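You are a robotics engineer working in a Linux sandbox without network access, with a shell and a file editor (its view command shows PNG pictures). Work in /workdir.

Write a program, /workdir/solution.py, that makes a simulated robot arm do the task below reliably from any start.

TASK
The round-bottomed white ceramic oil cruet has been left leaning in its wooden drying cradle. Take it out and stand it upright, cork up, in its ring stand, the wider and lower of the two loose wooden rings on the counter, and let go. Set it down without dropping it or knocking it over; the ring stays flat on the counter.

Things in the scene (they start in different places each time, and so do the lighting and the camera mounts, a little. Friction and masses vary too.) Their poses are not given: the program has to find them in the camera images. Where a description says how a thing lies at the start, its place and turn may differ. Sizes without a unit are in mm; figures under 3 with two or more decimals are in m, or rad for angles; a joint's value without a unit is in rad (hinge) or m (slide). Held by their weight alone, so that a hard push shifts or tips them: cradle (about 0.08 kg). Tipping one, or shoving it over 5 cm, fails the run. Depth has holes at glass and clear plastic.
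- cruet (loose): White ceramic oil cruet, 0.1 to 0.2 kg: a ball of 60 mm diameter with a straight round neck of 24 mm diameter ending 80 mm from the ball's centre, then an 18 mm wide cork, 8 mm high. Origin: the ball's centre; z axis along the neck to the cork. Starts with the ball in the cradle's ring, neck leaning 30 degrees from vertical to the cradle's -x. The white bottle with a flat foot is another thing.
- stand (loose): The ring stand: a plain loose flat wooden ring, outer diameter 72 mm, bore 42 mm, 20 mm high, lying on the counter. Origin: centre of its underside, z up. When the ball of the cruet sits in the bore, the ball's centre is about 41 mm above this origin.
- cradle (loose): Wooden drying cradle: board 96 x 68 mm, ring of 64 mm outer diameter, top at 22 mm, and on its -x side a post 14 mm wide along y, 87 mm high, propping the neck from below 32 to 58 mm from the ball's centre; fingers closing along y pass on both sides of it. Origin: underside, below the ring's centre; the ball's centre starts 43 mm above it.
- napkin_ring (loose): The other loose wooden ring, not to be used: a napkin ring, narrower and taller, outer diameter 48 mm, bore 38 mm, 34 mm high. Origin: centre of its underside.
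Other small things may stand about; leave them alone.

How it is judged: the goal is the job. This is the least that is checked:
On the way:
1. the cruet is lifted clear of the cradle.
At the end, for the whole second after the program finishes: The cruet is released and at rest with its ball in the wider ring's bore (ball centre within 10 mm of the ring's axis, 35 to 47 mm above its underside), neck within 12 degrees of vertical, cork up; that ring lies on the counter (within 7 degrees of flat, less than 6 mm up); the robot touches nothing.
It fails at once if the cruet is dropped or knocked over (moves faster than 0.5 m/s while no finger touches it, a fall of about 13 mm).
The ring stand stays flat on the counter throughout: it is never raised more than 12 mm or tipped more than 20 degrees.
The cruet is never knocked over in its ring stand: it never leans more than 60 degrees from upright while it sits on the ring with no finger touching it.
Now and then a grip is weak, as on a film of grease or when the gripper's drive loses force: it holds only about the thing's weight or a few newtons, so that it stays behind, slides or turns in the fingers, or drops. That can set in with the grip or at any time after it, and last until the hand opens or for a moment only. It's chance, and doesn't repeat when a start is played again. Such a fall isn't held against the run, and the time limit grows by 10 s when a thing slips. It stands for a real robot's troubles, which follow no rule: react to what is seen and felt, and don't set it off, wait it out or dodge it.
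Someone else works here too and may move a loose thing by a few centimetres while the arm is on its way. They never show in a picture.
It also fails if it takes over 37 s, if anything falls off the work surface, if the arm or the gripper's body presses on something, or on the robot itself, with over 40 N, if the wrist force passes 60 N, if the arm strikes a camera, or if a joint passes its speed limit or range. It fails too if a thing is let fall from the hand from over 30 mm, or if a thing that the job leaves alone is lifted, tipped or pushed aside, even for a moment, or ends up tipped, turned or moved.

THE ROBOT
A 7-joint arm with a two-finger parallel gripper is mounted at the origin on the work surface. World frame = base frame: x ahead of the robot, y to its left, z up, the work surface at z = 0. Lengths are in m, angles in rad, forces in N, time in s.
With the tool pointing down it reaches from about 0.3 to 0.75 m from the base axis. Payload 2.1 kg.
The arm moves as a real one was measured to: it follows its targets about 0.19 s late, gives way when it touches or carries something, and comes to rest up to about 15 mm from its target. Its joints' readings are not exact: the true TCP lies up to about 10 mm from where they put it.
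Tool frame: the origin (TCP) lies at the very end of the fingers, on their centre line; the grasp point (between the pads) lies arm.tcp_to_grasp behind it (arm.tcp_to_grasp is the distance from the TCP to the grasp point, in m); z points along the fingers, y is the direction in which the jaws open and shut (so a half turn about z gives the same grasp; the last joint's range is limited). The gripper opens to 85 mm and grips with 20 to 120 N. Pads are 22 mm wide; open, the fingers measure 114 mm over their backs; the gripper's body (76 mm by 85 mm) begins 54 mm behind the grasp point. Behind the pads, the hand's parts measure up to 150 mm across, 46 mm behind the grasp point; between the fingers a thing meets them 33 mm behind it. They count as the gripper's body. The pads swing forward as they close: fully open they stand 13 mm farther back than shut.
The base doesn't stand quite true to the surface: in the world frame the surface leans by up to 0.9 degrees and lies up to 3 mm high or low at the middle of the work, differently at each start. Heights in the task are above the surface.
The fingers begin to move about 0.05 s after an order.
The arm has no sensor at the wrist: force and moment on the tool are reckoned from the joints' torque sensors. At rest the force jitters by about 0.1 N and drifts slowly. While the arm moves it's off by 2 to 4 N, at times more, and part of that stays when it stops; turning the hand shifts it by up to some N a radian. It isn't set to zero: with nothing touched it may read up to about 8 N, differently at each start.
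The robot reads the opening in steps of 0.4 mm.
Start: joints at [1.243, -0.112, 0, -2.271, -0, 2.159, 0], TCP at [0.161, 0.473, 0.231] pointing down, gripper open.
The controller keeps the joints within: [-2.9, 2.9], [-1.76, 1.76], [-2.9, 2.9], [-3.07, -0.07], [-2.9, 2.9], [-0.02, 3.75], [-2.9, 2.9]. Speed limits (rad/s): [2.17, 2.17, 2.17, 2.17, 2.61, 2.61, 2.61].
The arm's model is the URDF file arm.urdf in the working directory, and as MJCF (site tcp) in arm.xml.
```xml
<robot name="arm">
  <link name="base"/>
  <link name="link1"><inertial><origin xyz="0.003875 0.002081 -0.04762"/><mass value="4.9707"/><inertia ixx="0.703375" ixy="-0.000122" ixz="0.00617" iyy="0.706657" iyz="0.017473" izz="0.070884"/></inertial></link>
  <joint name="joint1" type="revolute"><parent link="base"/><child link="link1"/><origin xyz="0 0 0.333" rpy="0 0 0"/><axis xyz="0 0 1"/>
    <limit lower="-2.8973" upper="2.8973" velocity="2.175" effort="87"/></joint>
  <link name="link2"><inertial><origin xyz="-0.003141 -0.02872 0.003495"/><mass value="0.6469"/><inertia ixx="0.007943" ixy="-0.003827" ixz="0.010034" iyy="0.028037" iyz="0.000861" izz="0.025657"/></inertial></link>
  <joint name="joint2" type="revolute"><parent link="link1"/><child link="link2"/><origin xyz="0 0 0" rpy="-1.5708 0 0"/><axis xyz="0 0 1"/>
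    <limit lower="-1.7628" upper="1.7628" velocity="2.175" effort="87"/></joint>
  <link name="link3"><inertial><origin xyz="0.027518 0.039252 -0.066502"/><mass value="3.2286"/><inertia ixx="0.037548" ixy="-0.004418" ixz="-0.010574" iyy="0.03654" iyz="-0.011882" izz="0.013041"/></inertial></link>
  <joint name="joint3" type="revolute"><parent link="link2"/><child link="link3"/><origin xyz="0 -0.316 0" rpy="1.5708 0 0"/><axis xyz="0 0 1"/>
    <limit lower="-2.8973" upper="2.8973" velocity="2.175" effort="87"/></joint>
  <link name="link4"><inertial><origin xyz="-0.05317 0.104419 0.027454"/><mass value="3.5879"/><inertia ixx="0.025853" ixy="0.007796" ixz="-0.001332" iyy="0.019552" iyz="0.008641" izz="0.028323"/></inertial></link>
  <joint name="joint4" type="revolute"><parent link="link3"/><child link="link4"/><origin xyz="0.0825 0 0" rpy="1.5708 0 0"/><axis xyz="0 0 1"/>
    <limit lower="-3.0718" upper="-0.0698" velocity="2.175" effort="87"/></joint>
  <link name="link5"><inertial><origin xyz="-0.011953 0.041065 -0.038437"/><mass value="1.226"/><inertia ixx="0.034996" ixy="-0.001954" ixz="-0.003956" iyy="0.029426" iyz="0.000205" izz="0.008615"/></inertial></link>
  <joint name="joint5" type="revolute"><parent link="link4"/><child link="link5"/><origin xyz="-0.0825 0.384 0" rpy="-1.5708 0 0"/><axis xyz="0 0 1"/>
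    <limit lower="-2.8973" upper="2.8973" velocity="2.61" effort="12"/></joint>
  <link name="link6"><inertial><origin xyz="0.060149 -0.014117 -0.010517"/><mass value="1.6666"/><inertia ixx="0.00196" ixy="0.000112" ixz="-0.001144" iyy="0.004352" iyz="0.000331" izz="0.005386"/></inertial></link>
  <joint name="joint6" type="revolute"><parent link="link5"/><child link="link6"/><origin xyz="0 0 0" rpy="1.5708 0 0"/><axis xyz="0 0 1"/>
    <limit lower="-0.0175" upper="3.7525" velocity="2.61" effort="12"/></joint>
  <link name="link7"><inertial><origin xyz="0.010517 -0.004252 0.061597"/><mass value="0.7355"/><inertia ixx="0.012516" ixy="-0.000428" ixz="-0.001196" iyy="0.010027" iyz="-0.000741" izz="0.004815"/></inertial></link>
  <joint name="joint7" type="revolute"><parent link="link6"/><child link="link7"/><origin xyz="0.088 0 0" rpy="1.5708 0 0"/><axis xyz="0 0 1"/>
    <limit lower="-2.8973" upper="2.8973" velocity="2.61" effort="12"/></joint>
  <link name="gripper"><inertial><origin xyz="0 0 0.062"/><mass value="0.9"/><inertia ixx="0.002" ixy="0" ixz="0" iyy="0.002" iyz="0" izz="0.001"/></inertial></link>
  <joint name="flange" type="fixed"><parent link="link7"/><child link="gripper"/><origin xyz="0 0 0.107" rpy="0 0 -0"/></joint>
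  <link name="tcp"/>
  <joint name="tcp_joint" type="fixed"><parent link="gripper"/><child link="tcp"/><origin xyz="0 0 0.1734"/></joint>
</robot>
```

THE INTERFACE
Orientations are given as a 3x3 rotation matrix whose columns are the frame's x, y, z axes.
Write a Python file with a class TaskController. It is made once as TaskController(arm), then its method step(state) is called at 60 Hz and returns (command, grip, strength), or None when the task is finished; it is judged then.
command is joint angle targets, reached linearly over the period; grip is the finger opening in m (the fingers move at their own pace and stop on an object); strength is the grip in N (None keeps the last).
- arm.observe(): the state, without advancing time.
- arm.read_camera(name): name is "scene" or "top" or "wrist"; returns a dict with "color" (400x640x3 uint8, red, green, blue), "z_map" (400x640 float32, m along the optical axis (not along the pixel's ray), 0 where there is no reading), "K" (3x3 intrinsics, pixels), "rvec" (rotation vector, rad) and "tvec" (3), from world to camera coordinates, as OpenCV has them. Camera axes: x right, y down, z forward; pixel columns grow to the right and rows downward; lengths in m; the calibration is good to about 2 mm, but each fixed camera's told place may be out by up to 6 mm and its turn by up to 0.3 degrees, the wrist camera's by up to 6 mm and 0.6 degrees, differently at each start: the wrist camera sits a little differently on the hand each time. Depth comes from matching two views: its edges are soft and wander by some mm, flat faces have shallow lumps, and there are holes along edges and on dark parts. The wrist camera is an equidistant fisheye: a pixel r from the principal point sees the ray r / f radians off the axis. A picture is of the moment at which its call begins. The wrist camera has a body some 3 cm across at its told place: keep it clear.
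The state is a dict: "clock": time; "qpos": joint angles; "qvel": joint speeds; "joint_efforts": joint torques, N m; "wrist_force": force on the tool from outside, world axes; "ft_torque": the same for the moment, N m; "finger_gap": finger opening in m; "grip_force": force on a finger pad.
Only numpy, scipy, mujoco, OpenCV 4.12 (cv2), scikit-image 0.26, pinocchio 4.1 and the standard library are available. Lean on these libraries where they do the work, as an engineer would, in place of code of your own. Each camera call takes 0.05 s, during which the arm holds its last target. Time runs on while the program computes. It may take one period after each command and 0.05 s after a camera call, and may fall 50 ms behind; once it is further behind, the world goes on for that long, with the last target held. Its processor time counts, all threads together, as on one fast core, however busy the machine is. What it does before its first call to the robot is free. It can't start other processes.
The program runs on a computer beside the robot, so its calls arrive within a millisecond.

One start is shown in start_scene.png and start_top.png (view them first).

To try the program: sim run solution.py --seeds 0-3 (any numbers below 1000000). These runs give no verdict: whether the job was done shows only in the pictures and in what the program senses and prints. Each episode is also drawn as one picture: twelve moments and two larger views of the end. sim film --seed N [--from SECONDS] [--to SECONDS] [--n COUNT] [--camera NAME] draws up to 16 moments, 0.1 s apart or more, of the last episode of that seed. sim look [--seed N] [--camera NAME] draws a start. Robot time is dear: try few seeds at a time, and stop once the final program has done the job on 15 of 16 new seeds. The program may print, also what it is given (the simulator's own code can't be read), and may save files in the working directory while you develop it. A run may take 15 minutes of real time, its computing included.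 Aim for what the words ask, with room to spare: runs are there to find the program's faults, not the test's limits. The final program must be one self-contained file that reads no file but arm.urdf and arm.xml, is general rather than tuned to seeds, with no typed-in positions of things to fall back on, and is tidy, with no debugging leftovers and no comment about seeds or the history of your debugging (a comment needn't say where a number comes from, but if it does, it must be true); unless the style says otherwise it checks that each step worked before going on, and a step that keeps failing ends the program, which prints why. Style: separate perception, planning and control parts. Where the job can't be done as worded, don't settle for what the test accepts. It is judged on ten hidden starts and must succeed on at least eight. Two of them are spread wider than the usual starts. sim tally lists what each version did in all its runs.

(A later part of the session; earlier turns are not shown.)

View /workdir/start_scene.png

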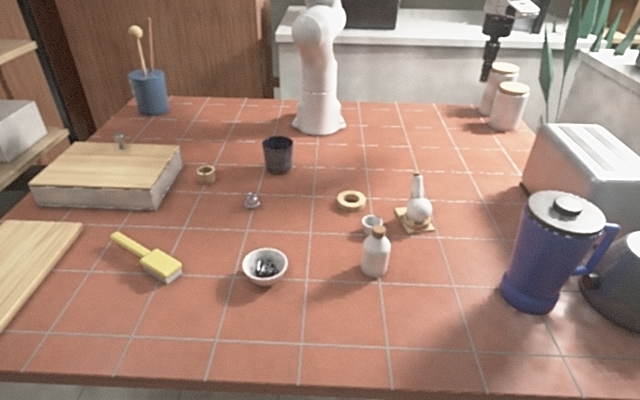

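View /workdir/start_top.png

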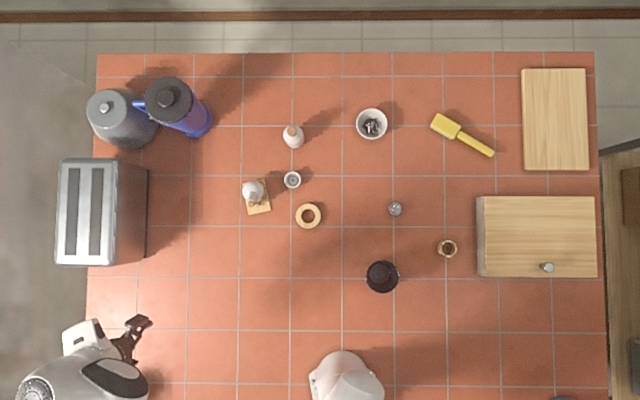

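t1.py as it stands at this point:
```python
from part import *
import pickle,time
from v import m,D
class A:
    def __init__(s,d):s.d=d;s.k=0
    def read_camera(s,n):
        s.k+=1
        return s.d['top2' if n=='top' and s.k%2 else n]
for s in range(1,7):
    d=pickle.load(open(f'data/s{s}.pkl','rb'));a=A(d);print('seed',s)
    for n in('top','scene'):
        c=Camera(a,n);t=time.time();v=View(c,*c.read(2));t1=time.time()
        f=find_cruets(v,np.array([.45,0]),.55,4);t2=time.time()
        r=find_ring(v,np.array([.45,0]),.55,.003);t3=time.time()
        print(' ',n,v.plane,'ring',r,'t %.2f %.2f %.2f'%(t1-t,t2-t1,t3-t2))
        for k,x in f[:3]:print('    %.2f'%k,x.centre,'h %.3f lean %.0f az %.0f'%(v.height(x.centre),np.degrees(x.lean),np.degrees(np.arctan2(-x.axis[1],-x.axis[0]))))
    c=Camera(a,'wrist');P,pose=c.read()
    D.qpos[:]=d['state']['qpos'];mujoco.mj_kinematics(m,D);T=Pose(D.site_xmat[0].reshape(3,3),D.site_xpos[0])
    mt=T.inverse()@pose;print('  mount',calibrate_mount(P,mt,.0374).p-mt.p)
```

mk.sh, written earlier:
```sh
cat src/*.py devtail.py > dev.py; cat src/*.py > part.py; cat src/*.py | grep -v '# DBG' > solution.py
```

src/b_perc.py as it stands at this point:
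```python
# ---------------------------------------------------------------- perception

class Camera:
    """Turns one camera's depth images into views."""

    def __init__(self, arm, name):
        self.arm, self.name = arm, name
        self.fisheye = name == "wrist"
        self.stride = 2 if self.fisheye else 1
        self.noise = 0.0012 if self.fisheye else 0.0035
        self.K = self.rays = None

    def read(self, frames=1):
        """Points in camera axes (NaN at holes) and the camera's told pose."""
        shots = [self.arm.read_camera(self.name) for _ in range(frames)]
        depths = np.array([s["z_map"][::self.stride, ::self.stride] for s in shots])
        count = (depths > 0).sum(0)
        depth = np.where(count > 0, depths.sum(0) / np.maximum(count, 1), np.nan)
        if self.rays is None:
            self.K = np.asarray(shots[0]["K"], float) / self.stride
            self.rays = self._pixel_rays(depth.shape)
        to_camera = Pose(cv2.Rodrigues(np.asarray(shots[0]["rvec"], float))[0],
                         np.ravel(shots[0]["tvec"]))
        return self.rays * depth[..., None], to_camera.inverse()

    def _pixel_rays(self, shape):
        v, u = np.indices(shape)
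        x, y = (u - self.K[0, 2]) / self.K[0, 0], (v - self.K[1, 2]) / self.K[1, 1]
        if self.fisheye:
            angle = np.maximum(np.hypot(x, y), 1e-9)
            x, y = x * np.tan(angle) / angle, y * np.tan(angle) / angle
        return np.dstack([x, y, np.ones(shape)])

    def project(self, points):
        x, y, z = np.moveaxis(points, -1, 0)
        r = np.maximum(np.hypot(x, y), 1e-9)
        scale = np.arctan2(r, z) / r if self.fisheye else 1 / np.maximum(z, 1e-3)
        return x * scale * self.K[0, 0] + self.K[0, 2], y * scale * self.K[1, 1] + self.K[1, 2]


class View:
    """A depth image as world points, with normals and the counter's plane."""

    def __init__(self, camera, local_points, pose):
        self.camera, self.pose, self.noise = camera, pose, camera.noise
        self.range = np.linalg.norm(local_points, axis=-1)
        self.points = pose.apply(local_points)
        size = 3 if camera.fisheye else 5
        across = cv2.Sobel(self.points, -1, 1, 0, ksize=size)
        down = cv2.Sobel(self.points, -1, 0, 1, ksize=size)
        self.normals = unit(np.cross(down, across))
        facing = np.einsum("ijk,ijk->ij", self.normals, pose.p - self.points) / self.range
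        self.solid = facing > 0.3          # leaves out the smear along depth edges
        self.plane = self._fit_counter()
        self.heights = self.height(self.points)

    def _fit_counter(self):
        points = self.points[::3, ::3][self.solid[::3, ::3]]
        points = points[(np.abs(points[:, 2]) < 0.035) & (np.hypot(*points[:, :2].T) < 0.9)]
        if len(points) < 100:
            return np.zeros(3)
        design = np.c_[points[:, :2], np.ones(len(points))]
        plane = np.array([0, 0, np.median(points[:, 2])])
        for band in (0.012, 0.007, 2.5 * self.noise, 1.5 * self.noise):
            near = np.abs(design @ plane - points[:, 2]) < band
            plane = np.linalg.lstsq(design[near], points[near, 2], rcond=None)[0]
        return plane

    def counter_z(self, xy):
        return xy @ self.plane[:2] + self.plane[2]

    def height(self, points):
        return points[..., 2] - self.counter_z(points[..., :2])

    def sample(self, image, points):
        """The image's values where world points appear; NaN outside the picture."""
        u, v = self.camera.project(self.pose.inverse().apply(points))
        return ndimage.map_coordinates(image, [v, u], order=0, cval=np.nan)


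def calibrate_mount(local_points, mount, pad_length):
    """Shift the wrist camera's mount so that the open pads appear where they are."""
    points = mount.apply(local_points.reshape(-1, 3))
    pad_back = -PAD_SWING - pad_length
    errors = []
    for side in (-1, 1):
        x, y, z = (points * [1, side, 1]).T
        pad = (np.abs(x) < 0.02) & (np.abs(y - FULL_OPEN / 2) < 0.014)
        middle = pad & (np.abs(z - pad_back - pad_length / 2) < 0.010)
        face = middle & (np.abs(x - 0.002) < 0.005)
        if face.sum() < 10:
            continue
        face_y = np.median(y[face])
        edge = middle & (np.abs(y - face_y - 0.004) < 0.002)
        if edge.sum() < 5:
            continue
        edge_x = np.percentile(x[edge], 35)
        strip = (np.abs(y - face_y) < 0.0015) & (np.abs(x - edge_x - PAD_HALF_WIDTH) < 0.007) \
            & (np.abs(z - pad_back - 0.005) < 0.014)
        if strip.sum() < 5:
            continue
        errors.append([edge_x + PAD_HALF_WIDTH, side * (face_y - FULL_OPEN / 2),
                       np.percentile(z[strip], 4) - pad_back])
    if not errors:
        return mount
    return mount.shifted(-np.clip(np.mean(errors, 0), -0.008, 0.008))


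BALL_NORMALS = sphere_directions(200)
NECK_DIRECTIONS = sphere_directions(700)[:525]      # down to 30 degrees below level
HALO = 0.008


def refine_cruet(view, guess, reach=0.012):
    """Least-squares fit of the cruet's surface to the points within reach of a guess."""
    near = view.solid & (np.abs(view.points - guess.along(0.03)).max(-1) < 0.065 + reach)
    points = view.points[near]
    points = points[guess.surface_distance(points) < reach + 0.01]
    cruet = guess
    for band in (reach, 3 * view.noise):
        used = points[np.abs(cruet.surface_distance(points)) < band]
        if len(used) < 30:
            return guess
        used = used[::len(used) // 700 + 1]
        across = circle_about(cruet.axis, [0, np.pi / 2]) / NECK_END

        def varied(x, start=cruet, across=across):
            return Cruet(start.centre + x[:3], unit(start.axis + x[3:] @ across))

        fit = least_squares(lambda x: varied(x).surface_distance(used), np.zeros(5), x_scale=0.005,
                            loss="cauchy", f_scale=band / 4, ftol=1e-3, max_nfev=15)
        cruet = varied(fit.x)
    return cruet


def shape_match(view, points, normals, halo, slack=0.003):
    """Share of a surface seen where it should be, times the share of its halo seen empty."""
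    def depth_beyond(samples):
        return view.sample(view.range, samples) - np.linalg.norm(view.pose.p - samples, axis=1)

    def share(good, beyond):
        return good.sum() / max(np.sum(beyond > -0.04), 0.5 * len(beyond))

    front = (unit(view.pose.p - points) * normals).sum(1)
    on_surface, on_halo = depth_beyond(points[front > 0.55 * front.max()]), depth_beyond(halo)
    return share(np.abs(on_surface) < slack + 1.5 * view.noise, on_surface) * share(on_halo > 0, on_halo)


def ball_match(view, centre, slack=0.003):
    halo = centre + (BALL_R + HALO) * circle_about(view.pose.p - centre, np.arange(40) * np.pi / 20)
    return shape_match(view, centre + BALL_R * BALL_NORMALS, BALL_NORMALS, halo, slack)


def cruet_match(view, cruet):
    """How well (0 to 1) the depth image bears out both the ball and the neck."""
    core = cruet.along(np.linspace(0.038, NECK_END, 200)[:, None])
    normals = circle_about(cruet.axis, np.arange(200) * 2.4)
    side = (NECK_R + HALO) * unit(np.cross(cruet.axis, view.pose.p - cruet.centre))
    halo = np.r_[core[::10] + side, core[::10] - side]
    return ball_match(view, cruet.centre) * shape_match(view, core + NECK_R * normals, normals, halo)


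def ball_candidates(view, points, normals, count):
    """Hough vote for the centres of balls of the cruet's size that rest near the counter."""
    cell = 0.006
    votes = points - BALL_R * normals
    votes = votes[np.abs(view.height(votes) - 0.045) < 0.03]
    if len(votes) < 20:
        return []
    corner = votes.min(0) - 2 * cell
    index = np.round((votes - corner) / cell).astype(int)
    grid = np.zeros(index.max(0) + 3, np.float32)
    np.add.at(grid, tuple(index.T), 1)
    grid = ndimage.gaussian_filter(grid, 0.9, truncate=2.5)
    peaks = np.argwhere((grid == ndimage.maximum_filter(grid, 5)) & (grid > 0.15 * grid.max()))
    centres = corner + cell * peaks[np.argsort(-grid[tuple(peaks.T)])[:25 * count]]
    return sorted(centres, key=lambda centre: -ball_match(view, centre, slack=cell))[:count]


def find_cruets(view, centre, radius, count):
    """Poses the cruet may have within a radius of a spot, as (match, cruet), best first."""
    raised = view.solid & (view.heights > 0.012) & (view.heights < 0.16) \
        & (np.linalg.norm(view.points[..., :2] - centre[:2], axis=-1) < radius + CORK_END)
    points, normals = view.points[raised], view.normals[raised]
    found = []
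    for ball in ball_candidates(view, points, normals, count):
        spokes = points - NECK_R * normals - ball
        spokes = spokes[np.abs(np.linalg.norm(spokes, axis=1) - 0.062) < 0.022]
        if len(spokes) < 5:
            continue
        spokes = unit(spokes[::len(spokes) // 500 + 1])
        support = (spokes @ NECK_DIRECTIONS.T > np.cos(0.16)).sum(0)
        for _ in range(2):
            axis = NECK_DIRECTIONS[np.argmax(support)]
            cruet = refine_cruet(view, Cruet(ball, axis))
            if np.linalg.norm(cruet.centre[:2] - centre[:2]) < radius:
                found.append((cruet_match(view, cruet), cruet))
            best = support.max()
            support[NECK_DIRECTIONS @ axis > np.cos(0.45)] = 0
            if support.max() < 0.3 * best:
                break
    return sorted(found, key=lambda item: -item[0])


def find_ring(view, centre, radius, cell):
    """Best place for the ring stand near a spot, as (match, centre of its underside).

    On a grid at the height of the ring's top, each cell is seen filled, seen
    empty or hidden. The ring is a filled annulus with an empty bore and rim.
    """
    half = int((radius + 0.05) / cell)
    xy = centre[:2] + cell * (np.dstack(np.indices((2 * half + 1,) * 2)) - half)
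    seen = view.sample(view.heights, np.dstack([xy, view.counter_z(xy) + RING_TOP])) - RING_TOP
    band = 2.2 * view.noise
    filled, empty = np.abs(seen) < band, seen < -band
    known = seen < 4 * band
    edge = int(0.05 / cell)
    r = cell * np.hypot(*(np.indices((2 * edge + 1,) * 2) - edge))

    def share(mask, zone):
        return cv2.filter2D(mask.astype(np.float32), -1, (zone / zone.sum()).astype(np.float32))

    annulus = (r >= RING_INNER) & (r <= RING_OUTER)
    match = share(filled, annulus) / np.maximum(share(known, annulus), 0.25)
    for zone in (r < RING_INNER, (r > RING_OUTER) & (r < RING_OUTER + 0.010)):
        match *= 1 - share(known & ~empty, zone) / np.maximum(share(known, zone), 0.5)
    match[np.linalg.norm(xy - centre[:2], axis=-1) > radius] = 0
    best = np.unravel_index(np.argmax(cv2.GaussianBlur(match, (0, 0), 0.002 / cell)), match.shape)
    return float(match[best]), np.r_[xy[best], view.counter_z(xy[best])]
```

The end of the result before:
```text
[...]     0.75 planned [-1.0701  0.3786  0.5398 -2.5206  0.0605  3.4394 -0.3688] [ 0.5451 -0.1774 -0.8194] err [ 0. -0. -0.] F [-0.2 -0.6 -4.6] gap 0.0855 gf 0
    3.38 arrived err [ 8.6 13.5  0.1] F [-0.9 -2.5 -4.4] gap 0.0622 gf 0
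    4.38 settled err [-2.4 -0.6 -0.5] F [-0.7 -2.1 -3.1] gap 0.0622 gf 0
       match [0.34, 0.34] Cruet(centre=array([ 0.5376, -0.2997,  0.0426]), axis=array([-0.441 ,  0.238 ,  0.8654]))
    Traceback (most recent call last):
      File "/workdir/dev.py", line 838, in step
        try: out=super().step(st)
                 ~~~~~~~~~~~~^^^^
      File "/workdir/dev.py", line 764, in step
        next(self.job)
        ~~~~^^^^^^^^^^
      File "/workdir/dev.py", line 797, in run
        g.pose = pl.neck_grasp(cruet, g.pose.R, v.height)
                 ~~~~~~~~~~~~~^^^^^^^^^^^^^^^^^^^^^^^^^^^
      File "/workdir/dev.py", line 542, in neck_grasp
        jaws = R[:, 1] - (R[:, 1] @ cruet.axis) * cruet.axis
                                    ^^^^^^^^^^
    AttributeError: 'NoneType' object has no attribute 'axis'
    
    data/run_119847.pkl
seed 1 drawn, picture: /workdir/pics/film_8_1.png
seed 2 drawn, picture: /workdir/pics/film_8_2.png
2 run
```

```bash
cd /workdir; cat > rp.py <<'E'
from part import *
import pickle,sys,time
np.set_printoptions(precision=4, suppress=True, linewidth=200)
class A:
    tcp_to_grasp=.0187
    def read_camera(s,n): return s.q.pop(0)
kin=Kinematics()
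def load(name):
    rows,shots=pickle.load(open(f'data/run_{name}.pkl','rb'))
    W=[s for s in shots if s[0]=='wrist'];a=A();per=Perception(a)
    a.q=[W[0][2],W[1][2]];per.calibrate(kin.tool(W[0][1]['qpos']))
    out=[]
    for _,st,c in W[2:]:
        a.q=[c];out.append((st,c,per.wrist_view(kin.tool(st['qpos']),st['finger_gap'])))
    return rows,per,out
def cm(x,lo,hi):
    h=cv2.applyColorMap(np.clip((np.nan_to_num(x)-lo)/(hi-lo)*255,0,255).astype(np.uint8),cv2.COLORMAP_TURBO);h[np.isnan(x)]=0
    return cv2.resize(h,(640,400),interpolation=0)
E
cat > t2.py <<'E'
from rp import *
R=[]
for n,g in(('442890',Cruet(np.array([0.4414, 0.0741, 0.0478]),np.array([-0.3652, -0.3242,  0.8727]))),('119847',Cruet(np.array([ 0.5376, -0.2997,  0.0426]),np.array([-0.441 ,  0.238 ,  0.8654])))):
    rows,per,o=load(n);st,c,v=o[0]
    sd=g.surface_distance(v.points);sd[~v.solid]=np.nan
    print(ball_match(v,g.centre),cruet_match(v,g),v.height(g.centre),np.degrees(g.lean))
    R.append(np.hstack([c['color'][...,::-1],cm(v.heights,-.01,.13),cm(sd,-.005,.005)]))
cv2.imwrite('a.png',np.vstack(R))
E
python t2.py
```

View /workdir/a.png

```text
0.5666666666666667 0.2833333333333333 0.04162166369197879 29.230267555507304
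0.40336134453781514 0.3226890756302521 0.04221054139255644 30.073674357691754
```

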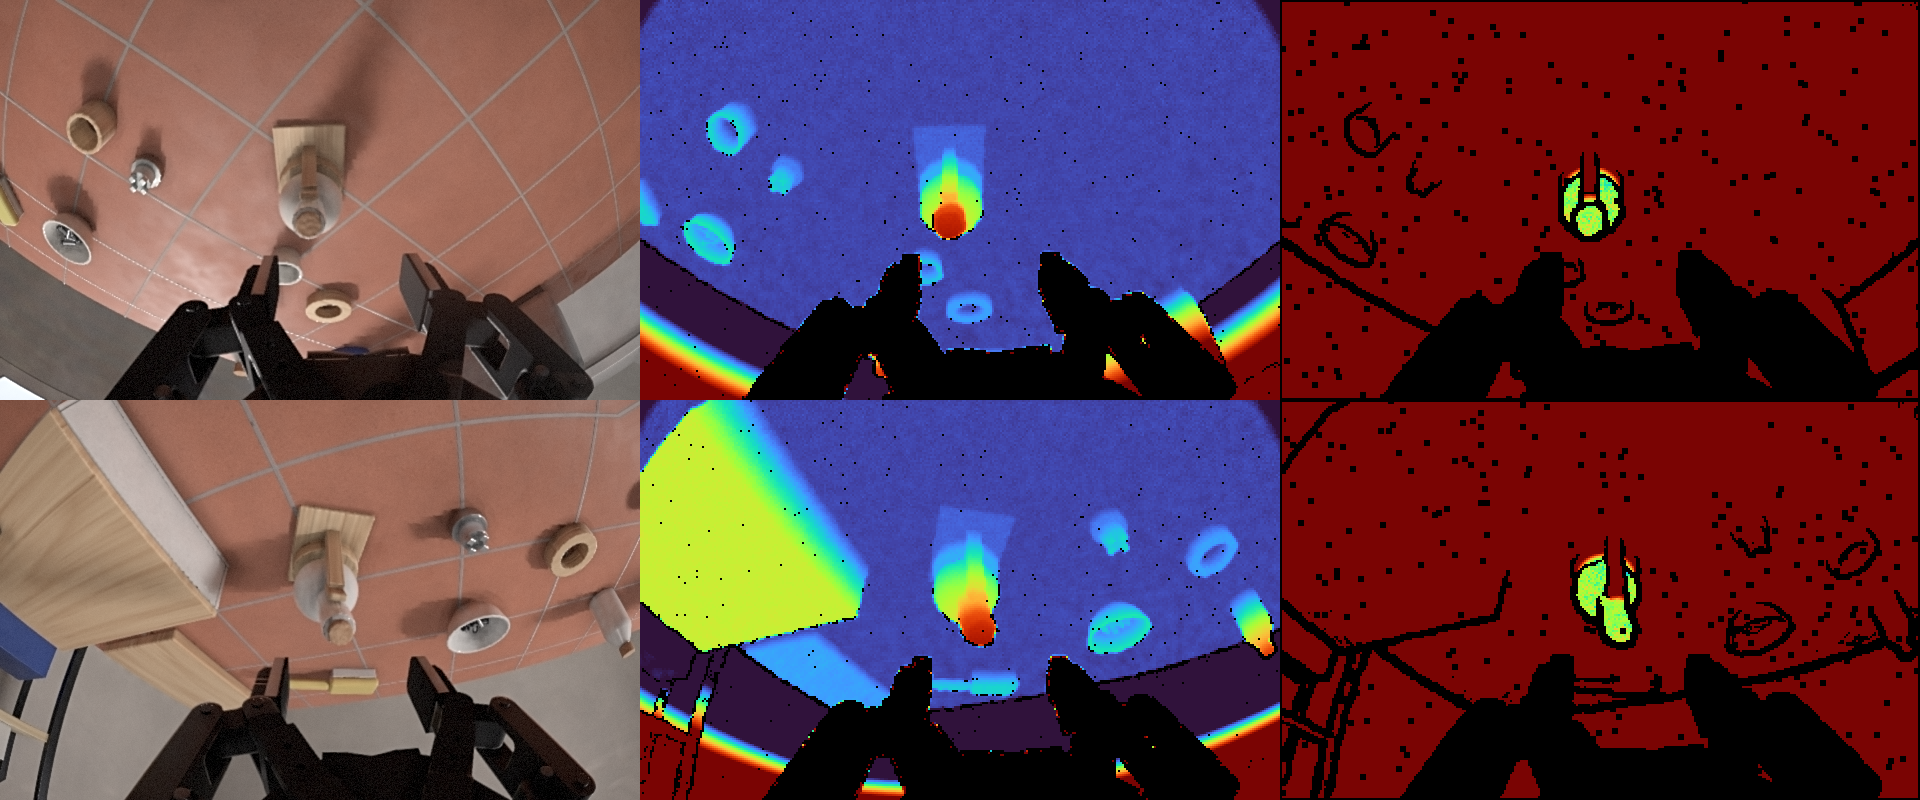

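```bash
cd /workdir; python - <<'E'
s=open('src/b_perc.py').read()
i=s.index('def shape_match'); j=s.index('def ball_candidates')
s=s[:i]+'''def shape_match(view, surface_distance, points, normals, halo, slack=0.0):
    """Share of a surface seen where it should be, times the share of its halo seen empty."""
    def depth_beyond(samples):
        return view.sample(view.range, samples) - np.linalg.norm(view.pose.p - samples, axis=1)

    def share(good, beyond):
        unhidden = good | (beyond > -10 * view.noise)
        return good.sum() / max(unhidden.sum(), 0.5 * len(good))

    sight = unit(points - view.pose.p)
    facing = -(sight * normals).sum(1)
    front = facing > 0.55 * facing.max()
    beyond, beyond_halo = depth_beyond(points[front]), depth_beyond(halo)
    misfit = np.abs(surface_distance(points[front] + beyond[:, None] * sight[front]))
    return share(misfit < slack + 2.2 * view.noise, beyond) * share(beyond_halo > 0, beyond_halo)


def ball_match(view, centre, surface_distance=None, slack=0.0):
    def from_ball(points):
        return np.linalg.norm(points - centre, axis=1) - BALL_R

    halo = centre + (BALL_R + HALO) * circle_about(view.pose.p - centre, np.arange(40) * np.pi / 20)
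    return shape_match(view, surface_distance or from_ball, centre + BALL_R * BALL_NORMALS,
                       BALL_NORMALS, halo, slack)


def cruet_match(view, cruet):
    """How well (0 to 1) the depth image bears out both the ball and the neck."""
    core = cruet.along(np.linspace(0.038, NECK_END, 200)[:, None])
    normals = circle_about(cruet.axis, np.arange(200) * 2.4)
    side = (NECK_R + HALO) * unit(np.cross(cruet.axis, view.pose.p - cruet.centre))
    halo = np.r_[core[::10] + side, core[::10] - side]
    return ball_match(view, cruet.centre, cruet.surface_distance) \\
        * shape_match(view, cruet.surface_distance, core + NECK_R * normals, normals, halo)


'''+s[j:]
s=s.replace("slack=cell)","slack=cell / 2)")
open('src/b_perc.py','w').write(s)
E
sh mk.sh; python t2.py; python t1.py | grep -v mount | cut -c1-70 | head -32; sim run dev.py --seeds 1-2
```

```text
0.7669172932330827 0.8157894736842105 0.04162166369197879 29.230267555507304
0.6334310850439883 0.70752688172043 0.04221054139255644 30.073674357691754
seed 1
  top [-0.0142  0.0041  0.0072] ring (0.6950827836990356, array([ 0.59
    1.00 [0.432  0.0864 0.044 ] h 0.043 lean 29 az 39
    0.91 [0.7199 0.191  0.0549] h 0.057 lean 5 az 140
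    0.33 [ 0.7144 -0.3296  0.0036] h 0.008 lean 84 az 24
  scene [-0.0119  0.0017  0.0024] ring (0.5158644318580627, array([ 0.
    0.65 [0.4401 0.0778 0.0384] h 0.041 lean 31 az 36
    0.52 [0.7218 0.1769 0.0499] h 0.056 lean 2 az -111
    0.30 [ 0.7778 -0.2816  0.0014] h 0.009 lean 79 az 32
seed 2
  top [ 0.0056  0.0109 -0.0019] ring (0.7322136163711548, array([0.582
    0.97 [ 0.5451 -0.2919  0.039 ] h 0.041 lean 29 az -19
    0.95 [0.7459 0.1284 0.0589] h 0.055 lean 1 az -33
    0.36 [ 0.7837 -0.4327  0.0051] h 0.007 lean 79 az -99
  scene [ 0.0028  0.0153 -0.0044] ring (0.5490472912788391, array([ 0.
    0.58 [ 0.535  -0.2893  0.0324] h 0.040 lean 29 az -20
    0.55 [0.7347 0.1274 0.0547] h 0.055 lean 9 az -110
    0.27 [ 0.8102 -0.3109 -0.0002] h 0.007 lean 71 az 78
seed 3
  top [ 0.0144  0.001  -0.0093] ring (0.7358880639076233, array([ 0.63
    0.98 [0.7528 0.1207 0.0636] h 0.062 lean 8 az 31
    0.97 [ 0.5475 -0.0235  0.0409] h 0.042 lean 31 az 15
    0.50 [0.7269 0.4079 0.0135] h 0.012 lean 13 az 11
  scene [ 0.0161  0.0026 -0.0135] ring (0.5827329754829407, array([ 0.
    0.71 [0.748  0.1208 0.0544] h 0.056 lean 9 az 93
    0.64 [ 0.5463 -0.0214  0.0381] h 0.043 lean 32 az 18
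    0.21 [ 0.7986 -0.3258  0.0074] h 0.009 lean 83 az 74
seed 4
  top [-0.0109 -0.0029 -0.0012] ring (0.8018167614936829, array([ 0.53
    0.97 [ 0.6762 -0.1472  0.0341] h 0.042 lean 33 az -20
    0.84 [0.6982 0.1572 0.0524] h 0.062 lean 16 az 55
    0.64 [ 0.6753 -0.1465  0.0342] h 0.042 lean 115 az -156
seed 1: ran (10.63 s, 0.48 s of it while the program computed)
  peaks (forces smoothed over 0.04 s; joint_speed as a share of its limit): {'wrist_N': 1.65, 'joint_speed': 0.55}
  printed:
       match [0.95, 0.09, 0.09, 0.05, 0.02, 0.36, 0.58, 0.1, 0.07, 0.06] Cruet(centre=array([0.4314, 0.0882, 0.0449]), axis=array([-0.3704, -0.329 ,  0.8686]))
       match [0.74, 0.53] [ 0.594   0.261  -0.0001]
       transit level 0.00 gap 0.064 wanted 0.040
    0.80 planned [ 0.4677 -0.1131 -0.2323 -2.8241  1.0787  2.9665 -1.5394] [ 0.2825  0.2509 -0.9259] err [0. 0. 0.] F [ 0.  -4.  -1.3] gap 0.0855 gf 0
    3.35 arrived err [-2.9 13.4 -0.3] F [-2.1 -4.7 -2.5] gap 0.0622 gf 0
    4.02 settled err [-0.3  0.5  0.6] F [-1.7 -2.5 -3.2] gap 0.0622 gf 0
       match [0.82] Cruet(centre=array([0.4414, 0.0741, 0.0478]), axis=array([-0.3652, -0.3242,  0.8727]))
    4.82 moved err [-10.3  -3.3   4.6] F [-2.  -3.6 -1.8] gap 0.0622 gf 0
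    6.32 settled err [-0.8 -2.  -0.5] F [-3.3 -3.9 -1.7] gap 0.0622 gf 0
       match [0.91] Cruet(centre=array([0.441 , 0.0731, 0.0469]), axis=array([-0.3694, -0.3107,  0.8758]))
    7.25 moved err [-7.9 -2.   5.1] F [-2.3 -4.7 -2.2] gap 0.0622 gf 0
    8.75 settled err [-1.4 -1.3  0.3] F [-1.8 -4.5 -1.1] gap 0.0622 gf 0
       match [0.74, 0.77] Cruet(centre=array([0.4402, 0.073 , 0.0459]), axis=array([-0.3602, -0.3099,  0.8799]))
    8.75 in tool Cruet(centre=array([ 0.008 , -0.0006,  0.0456]), axis=array([-0.109 ,  0.0069, -0.994 ])) 0.04144696264681787 err [-1.4 -1.3  0.3] F [-1.8 -4.5 -1.1] gap 0.0622 gf 0
       match [0.0, 0.0] Cruet(centre=array([0.4403, 0.0728, 0.0456]), axis=array([-0.3612, -0.3026,  0.882 ]))
    Traceback (most recent call last):
      File "/workdir/dev.py", line 847, in step
        try: out=super().step(st)
                 ~~~~~~~~~~~~^^^^
      File "/workdir/dev.py", line 773, in step
        next(self.job)
        ~~~~^^^^^^^^^^
      File "/workdir/dev.py", line 813, in run
        v = self.look(); cruet = per.cruet_near(v, cruet); held = cruet.moved(m.tool.inverse()); self.log("gripped", held)
                                                                  ^^^^^^^^^^^
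    AttributeError: 'NoneType' object has no attribute 'moved'
    
    data/run_442890.pkl
seed 2: ran (11.12 s, 0.46 s of it while the program computed)
  peaks (forces smoothed over 0.04 s; joint_speed as a share of its limit): {'wrist_N': 1.49, 'joint_speed': 0.37}; upsets: ['stand was moved 19 mm at 2.5 s']
  printed:
       match [0.59, 0.97, 0.1, 0.63, 0.31, 0.18, 0.28, 0.07] Cruet(centre=array([ 0.5445, -0.292 ,  0.0395]), axis=array([-0.4387,  0.1428,  0.8872]))
       match [0.76, 0.62] [0.582  0.006  0.0015]
       transit level 0.00 gap 0.083 wanted 0.040
    0.78 planned [-1.0701  0.3786  0.5398 -2.5206  0.0605  3.4394 -0.3688] [ 0.5451 -0.1774 -0.8194] err [ 0. -0. -0.] F [-0.2 -0.6 -4.6] gap 0.0855 gf 0
    3.41 arrived err [ 8.6 13.5  0.1] F [-0.6 -2.2 -4.5] gap 0.0622 gf 0
    4.41 settled err [-2.4 -0.6 -0.5] F [-0.7 -2.1 -3. ] gap 0.0622 gf 0
       match [0.74, 0.71] Cruet(centre=array([ 0.5378, -0.2999,  0.0428]), axis=array([-0.4438,  0.2381,  0.8639]))
    5.33 moved err [-1.9  5.4 -0.5] F [-2.  -1.6 -4.3] gap 0.0622 gf 0
    6.83 settled err [-2.7  0.4  1. ] F [-1.5 -2.1 -4.9] gap 0.0622 gf 0
       match [0.68, 0.69] Cruet(centre=array([ 0.5365, -0.2994,  0.0421]), axis=array([-0.4402,  0.2343,  0.8668]))
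    7.74 moved err [-6.   3.7  5.6] F [-1.9 -2.2 -6. ] gap 0.0622 gf 0
    9.24 settled err [-1.8  1.   1.2] F [-0.7 -2.7 -5.4] gap 0.0622 gf 0
       match [0.68, 0.7] Cruet(centre=array([ 0.5362, -0.2988,  0.0416]), axis=array([-0.4348,  0.2359,  0.8691]))
    9.24 in tool Cruet(centre=array([-0.0057, -0.0001,  0.0463]), axis=array([ 0.102 , -0.0059, -0.9948])) 0.0422493949717318 err [-1.8  1.   1.2] F [-0.7 -2.7 -5.4] gap 0.0622 gf 0
       match [0.03, 0.03] Cruet(centre=array([ 0.5367, -0.2985,  0.0417]), axis=array([-0.4388,  0.2296,  0.8688]))
    Traceback (most recent call last):
      File "/workdir/dev.py", line 847, in step
        try: out=super().step(st)
                 ~~~~~~~~~~~~^^^^
      File "/workdir/dev.py", line 773, in step
        next(self.job)
        ~~~~^^^^^^^^^^
      File "/workdir/dev.py", line 813, in run
        v = self.look(); cruet = per.cruet_near(v, cruet); held = cruet.moved(m.tool.inverse()); self.log("gripped", held)
                                                                  ^^^^^^^^^^^
    AttributeError: 'NoneType' object has no attribute 'moved'
    
    data/run_119847.pkl
seed 1 drawn, picture: /workdir/pics/film_10_1.png
seed 2 drawn, picture: /workdir/pics/film_10_2.png
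2 run
```

```bash
cd /workdir; cat > pl.py <<'E'
from rp import *
def plot(t,ys,title,W=900,H=200):
    im=np.full((H,W,3),255,np.uint8);lo=min(y.min() for y in ys);hi=max(y.max() for y in ys)+1e-9
    X=lambda t_:(t_/t[-1]*(W-1));Y=lambda y:(H-5-(y-lo)/(hi-lo)*(H-10))
    for s in range(int(t[-1])+1):cv2.line(im,(int(X(s)),0),(int(X(s)),H),(220,)*3)
    cv2.line(im,(0,int(Y(0))),(W,int(Y(0))),(150,)*3)
    for y,c in zip(ys,[(0,0,255),(0,160,0),(255,0,0),(0,0,0)]):cv2.polylines(im,[np.c_[X(t),Y(y)].astype(np.int32)],False,c)
    cv2.putText(im,f'{title} [{lo:.3f},{hi:.3f}]',(5,15),0,.5,(0,0,0));return im
if __name__=='__main__':
  cols=[]
  for n in sys.argv[1:]:
    rows,_=pickle.load(open(f'data/run_{n}.pkl','rb'))
    t=np.array([r[0]['clock'] for r in rows]);q=np.array([r[0]['qpos'] for r in rows]);qd=np.array([r[0]['qvel'] for r in rows]);u=np.array([r[1][0] for r in rows]);ref=np.array([r[2] for r in rows])
    dl=lambda a:np.interp(t-.19,t,a)
    cols.append(np.vstack([plot(t,[np.clip(q[:,j]-dl(ref[:,j]),-.04,.04),u[:,j]-ref[:,j],np.clip(qd[:,j]*.1,-.02,.02)],f'j{j+1} err(r) trim(g) vel(b)') for j in range(7)]))
  cv2.imwrite('a.png',np.hstack(cols))
E
python pl.py 442890 119847
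```

View /workdir/a.png

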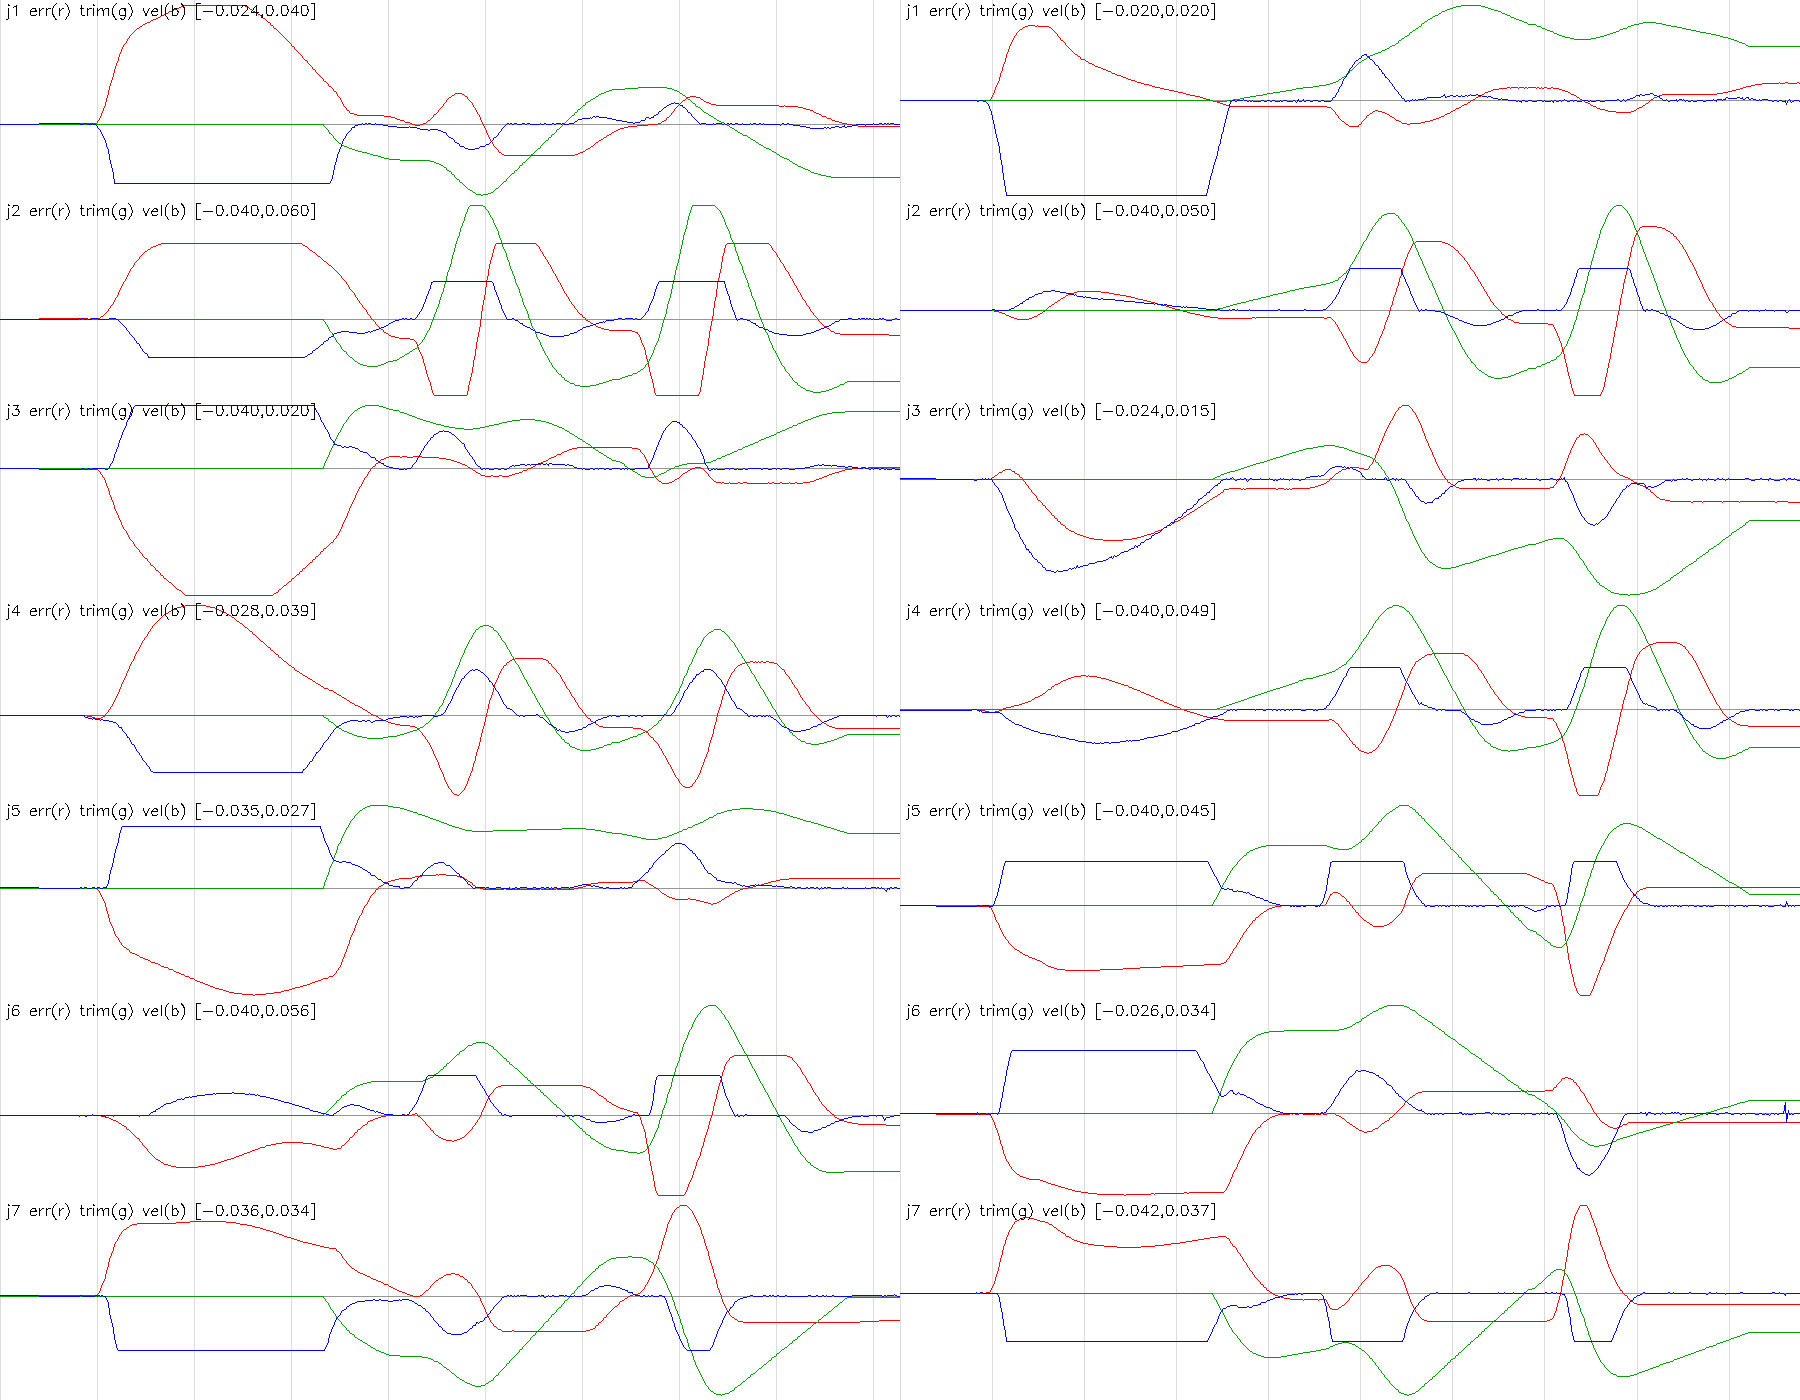

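```bash
cd /workdir; cat > id.py <<'E'
from rp import *
from scipy.ndimage import gaussian_filter1d as gf
D=[]
for n in sys.argv[1:]:
    rows,_=pickle.load(open(f'data/run_{n}.pkl','rb'))
    t=np.array([r[0]['clock'] for r in rows]);q=np.array([r[0]['qpos'] for r in rows]);qd=np.array([r[0]['qvel'] for r in rows]);u=np.array([r[1][0] for r in rows]);tau=np.array([r[0]['joint_efforts'] for r in rows])
    qdd=np.gradient(gf(qd,1,axis=0),t,axis=0);I=[];G=[]
    m,d=kin.model,kin.data
    for a,b,c in zip(q,qd,qdd):
        d.qpos[:]=a;d.qvel[:]=b;d.qacc[:]=c;mujoco.mj_inverse(m,d);x=d.qfrc_inverse.copy()
        d.qvel[:]=0;d.qacc[:]=0;mujoco.mj_inverse(m,d);I.append(x-d.qfrc_inverse);G.append(d.qfrc_inverse.copy())
    D.append((t,q,qd,u,np.array(I),tau-np.array(G)))
for j in range(7):
  for k,(t,q,qd,u,I,T) in enumerate(D):
    best=[]
    for dl in np.arange(0,.2,.008):
        e=np.interp(t-dl,t,u[:,j])-q[:,j];mv=abs(qd[:,j])>.015
        X=np.c_[qd[:,j],np.sign(qd[:,j]),I[:,j],np.ones(len(t))][mv]
        c=np.linalg.lstsq(X,e[mv],rcond=None)[0];best.append((np.std(X@c-e[mv]),dl,c))
    r,dl,c=min(best,key=lambda b:b[0]);print(j+1,'res %.4f delay %.3f'%(r,dl),'tau,fric,1/K,bias',c)
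E
python id.py 442890 119847
```

```text
1 res 0.0031 delay 0.080 tau,fric,1/K,bias [ 0.1316  0.0115  0.0135 -0.0032]
1 res 0.0016 delay 0.088 tau,fric,1/K,bias [0.1085 0.0071 0.0064 0.0039]
2 res 0.0047 delay 0.104 tau,fric,1/K,bias [ 0.173   0.0156  0.0118 -0.0052]
2 res 0.0064 delay 0.144 tau,fric,1/K,bias [ 0.1755  0.0083  0.0062 -0.0129]
3 res 0.0063 delay 0.152 tau,fric,1/K,bias [0.1153 0.0036 0.0006 0.0036]
3 res 0.0082 delay 0.000 tau,fric,1/K,bias [ 0.0047  0.0123  0.0049 -0.0067]
4 res 0.0035 delay 0.192 tau,fric,1/K,bias [0.0681 0.0111 0.0118 0.0043]
4 res 0.0067 delay 0.176 tau,fric,1/K,bias [ 0.0909  0.0116 -0.0004  0.008 ]
5 res 0.0022 delay 0.128 tau,fric,1/K,bias [ 0.0781  0.0103 -0.0502  0.0103]
5 res 0.0030 delay 0.064 tau,fric,1/K,bias [0.1309 0.0237 0.0612 0.0035]
6 res 0.0034 delay 0.128 tau,fric,1/K,bias [ 0.1103  0.0195  0.0581 -0.0012]
6 res 0.0034 delay 0.096 tau,fric,1/K,bias [0.0913 0.0169 0.0182 0.0102]
7 res 0.0037 delay 0.008 tau,fric,1/K,bias [ 0.1808  0.0187  0.6305 -0.0061]
7 res 0.0051 delay 0.176 tau,fric,1/K,bias [ 0.0114  0.0132 -0.0854 -0.0132]
```

```bash
cd /workdir; cat > id2.py <<'E'
exec(open('id.py').read().split('for j in range(7)')[0])
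def J(q):
    kin.tool(q);mujoco.mj_comPos(m,d);j=np.zeros((6,7));mujoco.mj_jacSite(m,d,j[:3],j[3:],0);return j
def Jf(q):
    kin.tool(q);mujoco.mj_comPos(m,d);j=np.zeros((6,7));mujoco.mj_jacBody(m,d,j[:3],j[3:],8);return j
for JJ in (J,Jf):
 for k,(t,q,qd,u,I,T) in enumerate(D):
  Js=np.array([JJ(a) for a in q]);A=np.einsum('nij,nik->njk',Js[:,:3],Js[:,:3]);B=np.einsum('nij,nik->njk',Js[:,3:],Js[:,3:])
  res=[]
  for dl in np.arange(0,.16,.008):
    e=np.stack([np.interp(t-dl,t,u[:,j]) for j in range(7)],1)-q
    mv=abs(qd)>.015;f=lambda M,x:np.einsum('njk,nk->nj',M,x)
    y=e*[40,30,50,25,35,25,10]+750*f(A,e)+15*f(B,e)
    cols=[I,qd*[4,6,5,5,3,2,1],37*f(A,qd),2*f(B,qd)]+[np.sign(qd)*np.eye(7)[j] for j in range(7)]+[np.ones_like(qd)*np.eye(7)[j] for j in range(7)]
    X=np.stack([c[mv] for c in cols],1);c=np.linalg.lstsq(X,y[mv],rcond=None)[0];res.append((np.std(X@c-y[mv]),dl,c))
  print(*min(res,key=lambda r:r[0]))
E
python id2.py 442890 119847
```

```text
0.5381934612821662 0.096 [ 0.7601  1.1687  1.855   0.7018  1.5243  0.3271  0.2034  1.9123  0.4475  1.1554  0.2864  0.2858 -1.3785  0.2034  2.9018  0.4475  0.406   0.0098]
0.43347770213884995 0.088 [ 0.7839  1.0592  1.8575  0.9434  0.5698  1.4685  0.543   1.4878  0.8437  1.4062  0.1907 -1.6879 -2.2719 -1.2903  2.6613 -0.1477  0.45   -0.1907]
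0.2206410989065982 0.088 [ 1.2738  1.2801  1.9144  0.9152  1.1892  0.6893  0.2813  0.9851  0.3706  0.6758  0.2925  0.1528 -0.9012  0.2813  1.33    0.3706  0.1885 -0.0016]
0.15731752157433346 0.088 [ 1.4353  1.212   1.8648  0.9584  1.3761  1.4876  1.1837  1.1198  0.7935  0.8659  0.161  -0.2196 -1.5423  0.0003  1.3987 -0.1076  0.0194 -0.161 ]
```

```bash
cd /workdir; cat > sur.py <<'E'
from rp import *
import itertools
from multiprocessing import Pool
KQ=np.array([40,30,50,25,35,25,10.]);KX=np.array([750]*3+[15]*3);DQ=np.array([4,6,5,5,3,2,1.])*1.2;DX=np.array([70]*3+[2]*3)
FR=np.array([1.2,1.1,1.0,1.05,.75,.75,.25])
m=mujoco.MjModel.from_xml_path('arm.xml');m.opt.gravity[:]=0;m.opt.timestep=1/480;m.opt.noslip_iterations=3
def jac(q):
    kin.tool(q);mujoco.mj_comPos(kin.model,kin.data);j=np.zeros((6,7));mujoco.mj_jacBody(kin.model,kin.data,j[:3],j[3:],8);return j
def trial(seed,ff,lead,kp,ki,lagn,speed):
    r=np.random.default_rng(seed);m.dof_frictionloss[:]=FR*r.uniform(.65,1.35,7);bias=r.normal(size=7)*[.3,1.2,.3,1.2,.2,.2,.05]
    d=mujoco.MjData(m);p=np.array([r.uniform(.45,.65),r.uniform(-.3,.3),.16]);R=turn(UP,r.uniform(-.6,.6))@turn([0,1,0],-r.uniform(0,.45))@np.diag([1,-1,-1.])
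    q=kin.reach(Pose(R,p))
    if q is None: return None
    ref=[q]*5;ends=[]
    for dp in (np.array([0,-.06,0]),R[:,2]*.04+r.normal(size=3)*.008,R[:,2]*.055,np.array([.016,0,.035]),np.array([-.04,0,0.0]),np.array([0,0,-.03])):
        a=kin.tool(ref[-1]);T=np.linalg.norm(dp)/speed;T=max(1.57*T,1.3*np.sqrt(T))
        for ph in np.linspace(0,np.pi,int(T*60)+1)[1:]:
            ref.append(kin.solve(a.shifted(dp*(1-np.cos(ph))/2),ref[-1]))
            if ref[-1] is None:return None
        ref+=[ref[-1]]*22;ends.append(len(ref)-1)
    ref=ndimage.gaussian_filter1d(np.array(ref),1,axis=0)
    d.qpos[:]=q;U=deque([q]*42,maxlen=42);last=q;trim=np.zeros(7);E=[];sg=np.zeros(7);j=np.zeros((6,7))
    for i in range(len(ref)):
        v=(ref[i]-ref[max(i-1,0)])*60;past=ref[max(i-lagn,0)];e=past-d.qpos
        J=jac(ref[i]);K=np.diag(KQ)+J.T*KX@J;Dm=np.diag(DQ)+J.T*DX@J
        sg=np.clip(sg+v/60/.001,-1,1)
        trim+=ki/60*np.clip(e,-.01,.01)
        u=ref[i]+np.linalg.solve(K,ff*FR*sg+lead*Dm@v)+kp*e+trim
        J=jac(d.qpos);K=np.diag(KQ)+J.T*KX@J;Dm=np.diag(DQ)+J.T*DX@J
        for k in range(8):
            U.append(last+(u-last)*(k+1)/8);d.qfrc_applied[:]=.85*(K@(U[0]-d.qpos)-Dm@d.qvel)+bias;mujoco.mj_step(m,d)
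        last=u;a,b=kin.tool(d.qpos),kin.tool(past);E.append([np.linalg.norm(a.p-b.p)*1e3,np.degrees(angle_between(a.R[:,2],b.R[:,2]))])
    E=np.array(E);return E[ends[1:],0].mean(),E[ends[1:],0].max(),E[ends[0]:,0].max(),E[ends[1:],1].max()
def ev(c): return c,np.mean([x for x in (trial(s,*c) for s in range(10)) if x],0)
if __name__=='__main__':
    C=[(ff,ld,kp,ki,lg,.1) for ff in(0,.6,1) for ld,lg in((0,13),(1,6)) for kp in(0,.5,1) for ki in(0,2,4)]
    for c,r in sorted(Pool(4).map(ev,C),key=lambda x:x[1][0]):print(c,r)
E
OMP_NUM_THREADS=1 python sur.py
```

```text
(0.6, 0, 1, 2, 13, 0.1) [1.0833 1.6338 4.4258 0.3746]
(1, 0, 1, 2, 13, 0.1) [1.1005 1.5735 2.9061 0.1657]
(0.6, 0, 1, 4, 13, 0.1) [1.3024 2.2285 4.3134 0.2533]
(0.6, 1, 1, 2, 6, 0.1) [1.3469 1.9544 4.5187 0.3329]
(1, 0, 1, 4, 13, 0.1) [1.4001 2.3107 3.4532 0.1156]
(1, 0, 0.5, 2, 13, 0.1) [1.4491 2.1758 3.2839 0.1956]
(1, 1, 1, 2, 6, 0.1) [1.6301 2.6144 4.6173 0.2003]
(0.6, 1, 1, 4, 6, 0.1) [1.6425 2.4594 5.5083 0.2057]
(0.6, 0, 0.5, 2, 13, 0.1) [1.7473 2.4509 5.1002 0.535 ]
(1, 1, 1, 4, 6, 0.1) [1.8225 3.232  5.7841 0.1454]
(0, 1, 1, 4, 6, 0.1) [1.9424 2.8137 7.3414 0.5555]
(0, 0, 1, 4, 13, 0.1) [1.9608 3.0233 7.0238 0.7392]
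(0, 1, 1, 2, 6, 0.1) [1.9772 3.4741 7.4449 0.8967]
(1, 0, 0.5, 4, 13, 0.1) [2.0064 2.995  4.6105 0.1598]
(0.6, 0, 0.5, 4, 13, 0.1) [2.0363 3.2335 5.1658 0.3313]
(1, 0, 0, 2, 13, 0.1) [2.1448 2.8888 4.1503 0.2804]
(0, 0, 1, 2, 13, 0.1) [2.2078 3.506  8.1415 0.9736]
(1, 0, 1, 0, 13, 0.1) [2.3002 2.8805 4.2208 0.2715]
(0.6, 1, 0.5, 2, 6, 0.1) [2.386  3.2414 5.2652 0.4411]
(0.6, 1, 1, 0, 6, 0.1) [2.3888 3.1359 5.595  0.4477]
(0.6, 0, 1, 0, 13, 0.1) [2.442  3.2664 5.4806 0.4681]
(1, 1, 1, 0, 6, 0.1) [2.4759 3.5864 5.0465 0.2647]
(1, 1, 0.5, 2, 6, 0.1) [2.7569 3.9106 5.1082 0.2469]
(0.6, 1, 0.5, 4, 6, 0.1) [2.7976 4.1817 6.5542 0.3487]
(0, 1, 1, 0, 6, 0.1) [2.8982 4.131  7.7757 0.7407]
(1, 0, 0.5, 0, 13, 0.1) [3.014  3.6951 5.2025 0.369 ]
(1, 0, 0, 4, 13, 0.1) [3.049  4.731  8.3204 0.4266]
(0, 1, 0.5, 4, 6, 0.1) [3.0835 4.9698 8.7962 0.9249]
(1, 1, 0.5, 4, 6, 0.1) [3.2334 4.9004 6.9801 0.2456]
(0.6, 0, 0.5, 0, 13, 0.1) [3.2677 4.3753 6.7109 0.6304]
(0, 0, 1, 0, 13, 0.1) [3.2816 4.8076 7.9528 0.7763]
(0.6, 1, 0.5, 0, 6, 0.1) [3.2926 4.4277 6.5893 0.5916]
(0, 1, 0.5, 2, 6, 0.1) [3.2967 5.5939 8.5979 1.2458]
(0, 0, 0.5, 4, 13, 0.1) [3.3012 5.6947 8.2494 1.1728]
(1, 1, 0.5, 0, 6, 0.1) [3.3407 4.8828 5.8354 0.3464]
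(0.6, 0, 0, 2, 13, 0.1) [3.422  4.9224 6.923  0.988 ]
(0.6, 0, 0, 4, 13, 0.1) [3.4687 5.1971 7.7115 0.5763]
(0.6, 1, 0, 2, 6, 0.1) [3.6511 5.3597 7.1103 0.7626]
(0, 0, 0.5, 2, 13, 0.1) [3.7225 5.5914 9.7862 1.3824]
(1, 1, 0, 2, 6, 0.1) [3.8273 5.351  6.4204 0.3752]
(0.6, 1, 0, 4, 6, 0.1) [3.9139 5.5968 8.6848 0.6425]
(0, 1, 0.5, 0, 6, 0.1) [4.0236 5.772  9.4644 0.9936]
(0, 0, 0.5, 0, 13, 0.1) [4.4922 6.6238 9.7774 1.0261]
(1, 0, 0, 0, 13, 0.1) [4.4949 5.6618 7.1856 0.553 ]
(1, 1, 0, 4, 6, 0.1) [4.7199 6.9322 9.0695 0.6406]
(1, 1, 0, 0, 6, 0.1) [4.8013 6.5977 7.6596 0.5153]
(0.6, 1, 0, 0, 6, 0.1) [4.8973 6.3605 8.7945 0.8944]
(0.6, 0, 0, 0, 13, 0.1) [4.9934 7.0814 9.2804 0.9388]
(0, 1, 0, 4, 6, 0.1) [ 5.1061  7.8676 11.5313  1.4196]
(0, 0, 0, 4, 13, 0.1) [ 6.0493 10.105  11.7652  1.869 ]
(0, 1, 0, 0, 6, 0.1) [ 6.2122  9.2997 12.9989  1.4871]
(0, 1, 0, 2, 6, 0.1) [ 6.3107  9.52   12.4322  2.083 ]
(0, 0, 0, 2, 13, 0.1) [ 6.9679  9.7205 13.8446  2.1386]
(0, 0, 0, 0, 13, 0.1) [ 6.9809 10.6476 13.7629  1.5111]
```

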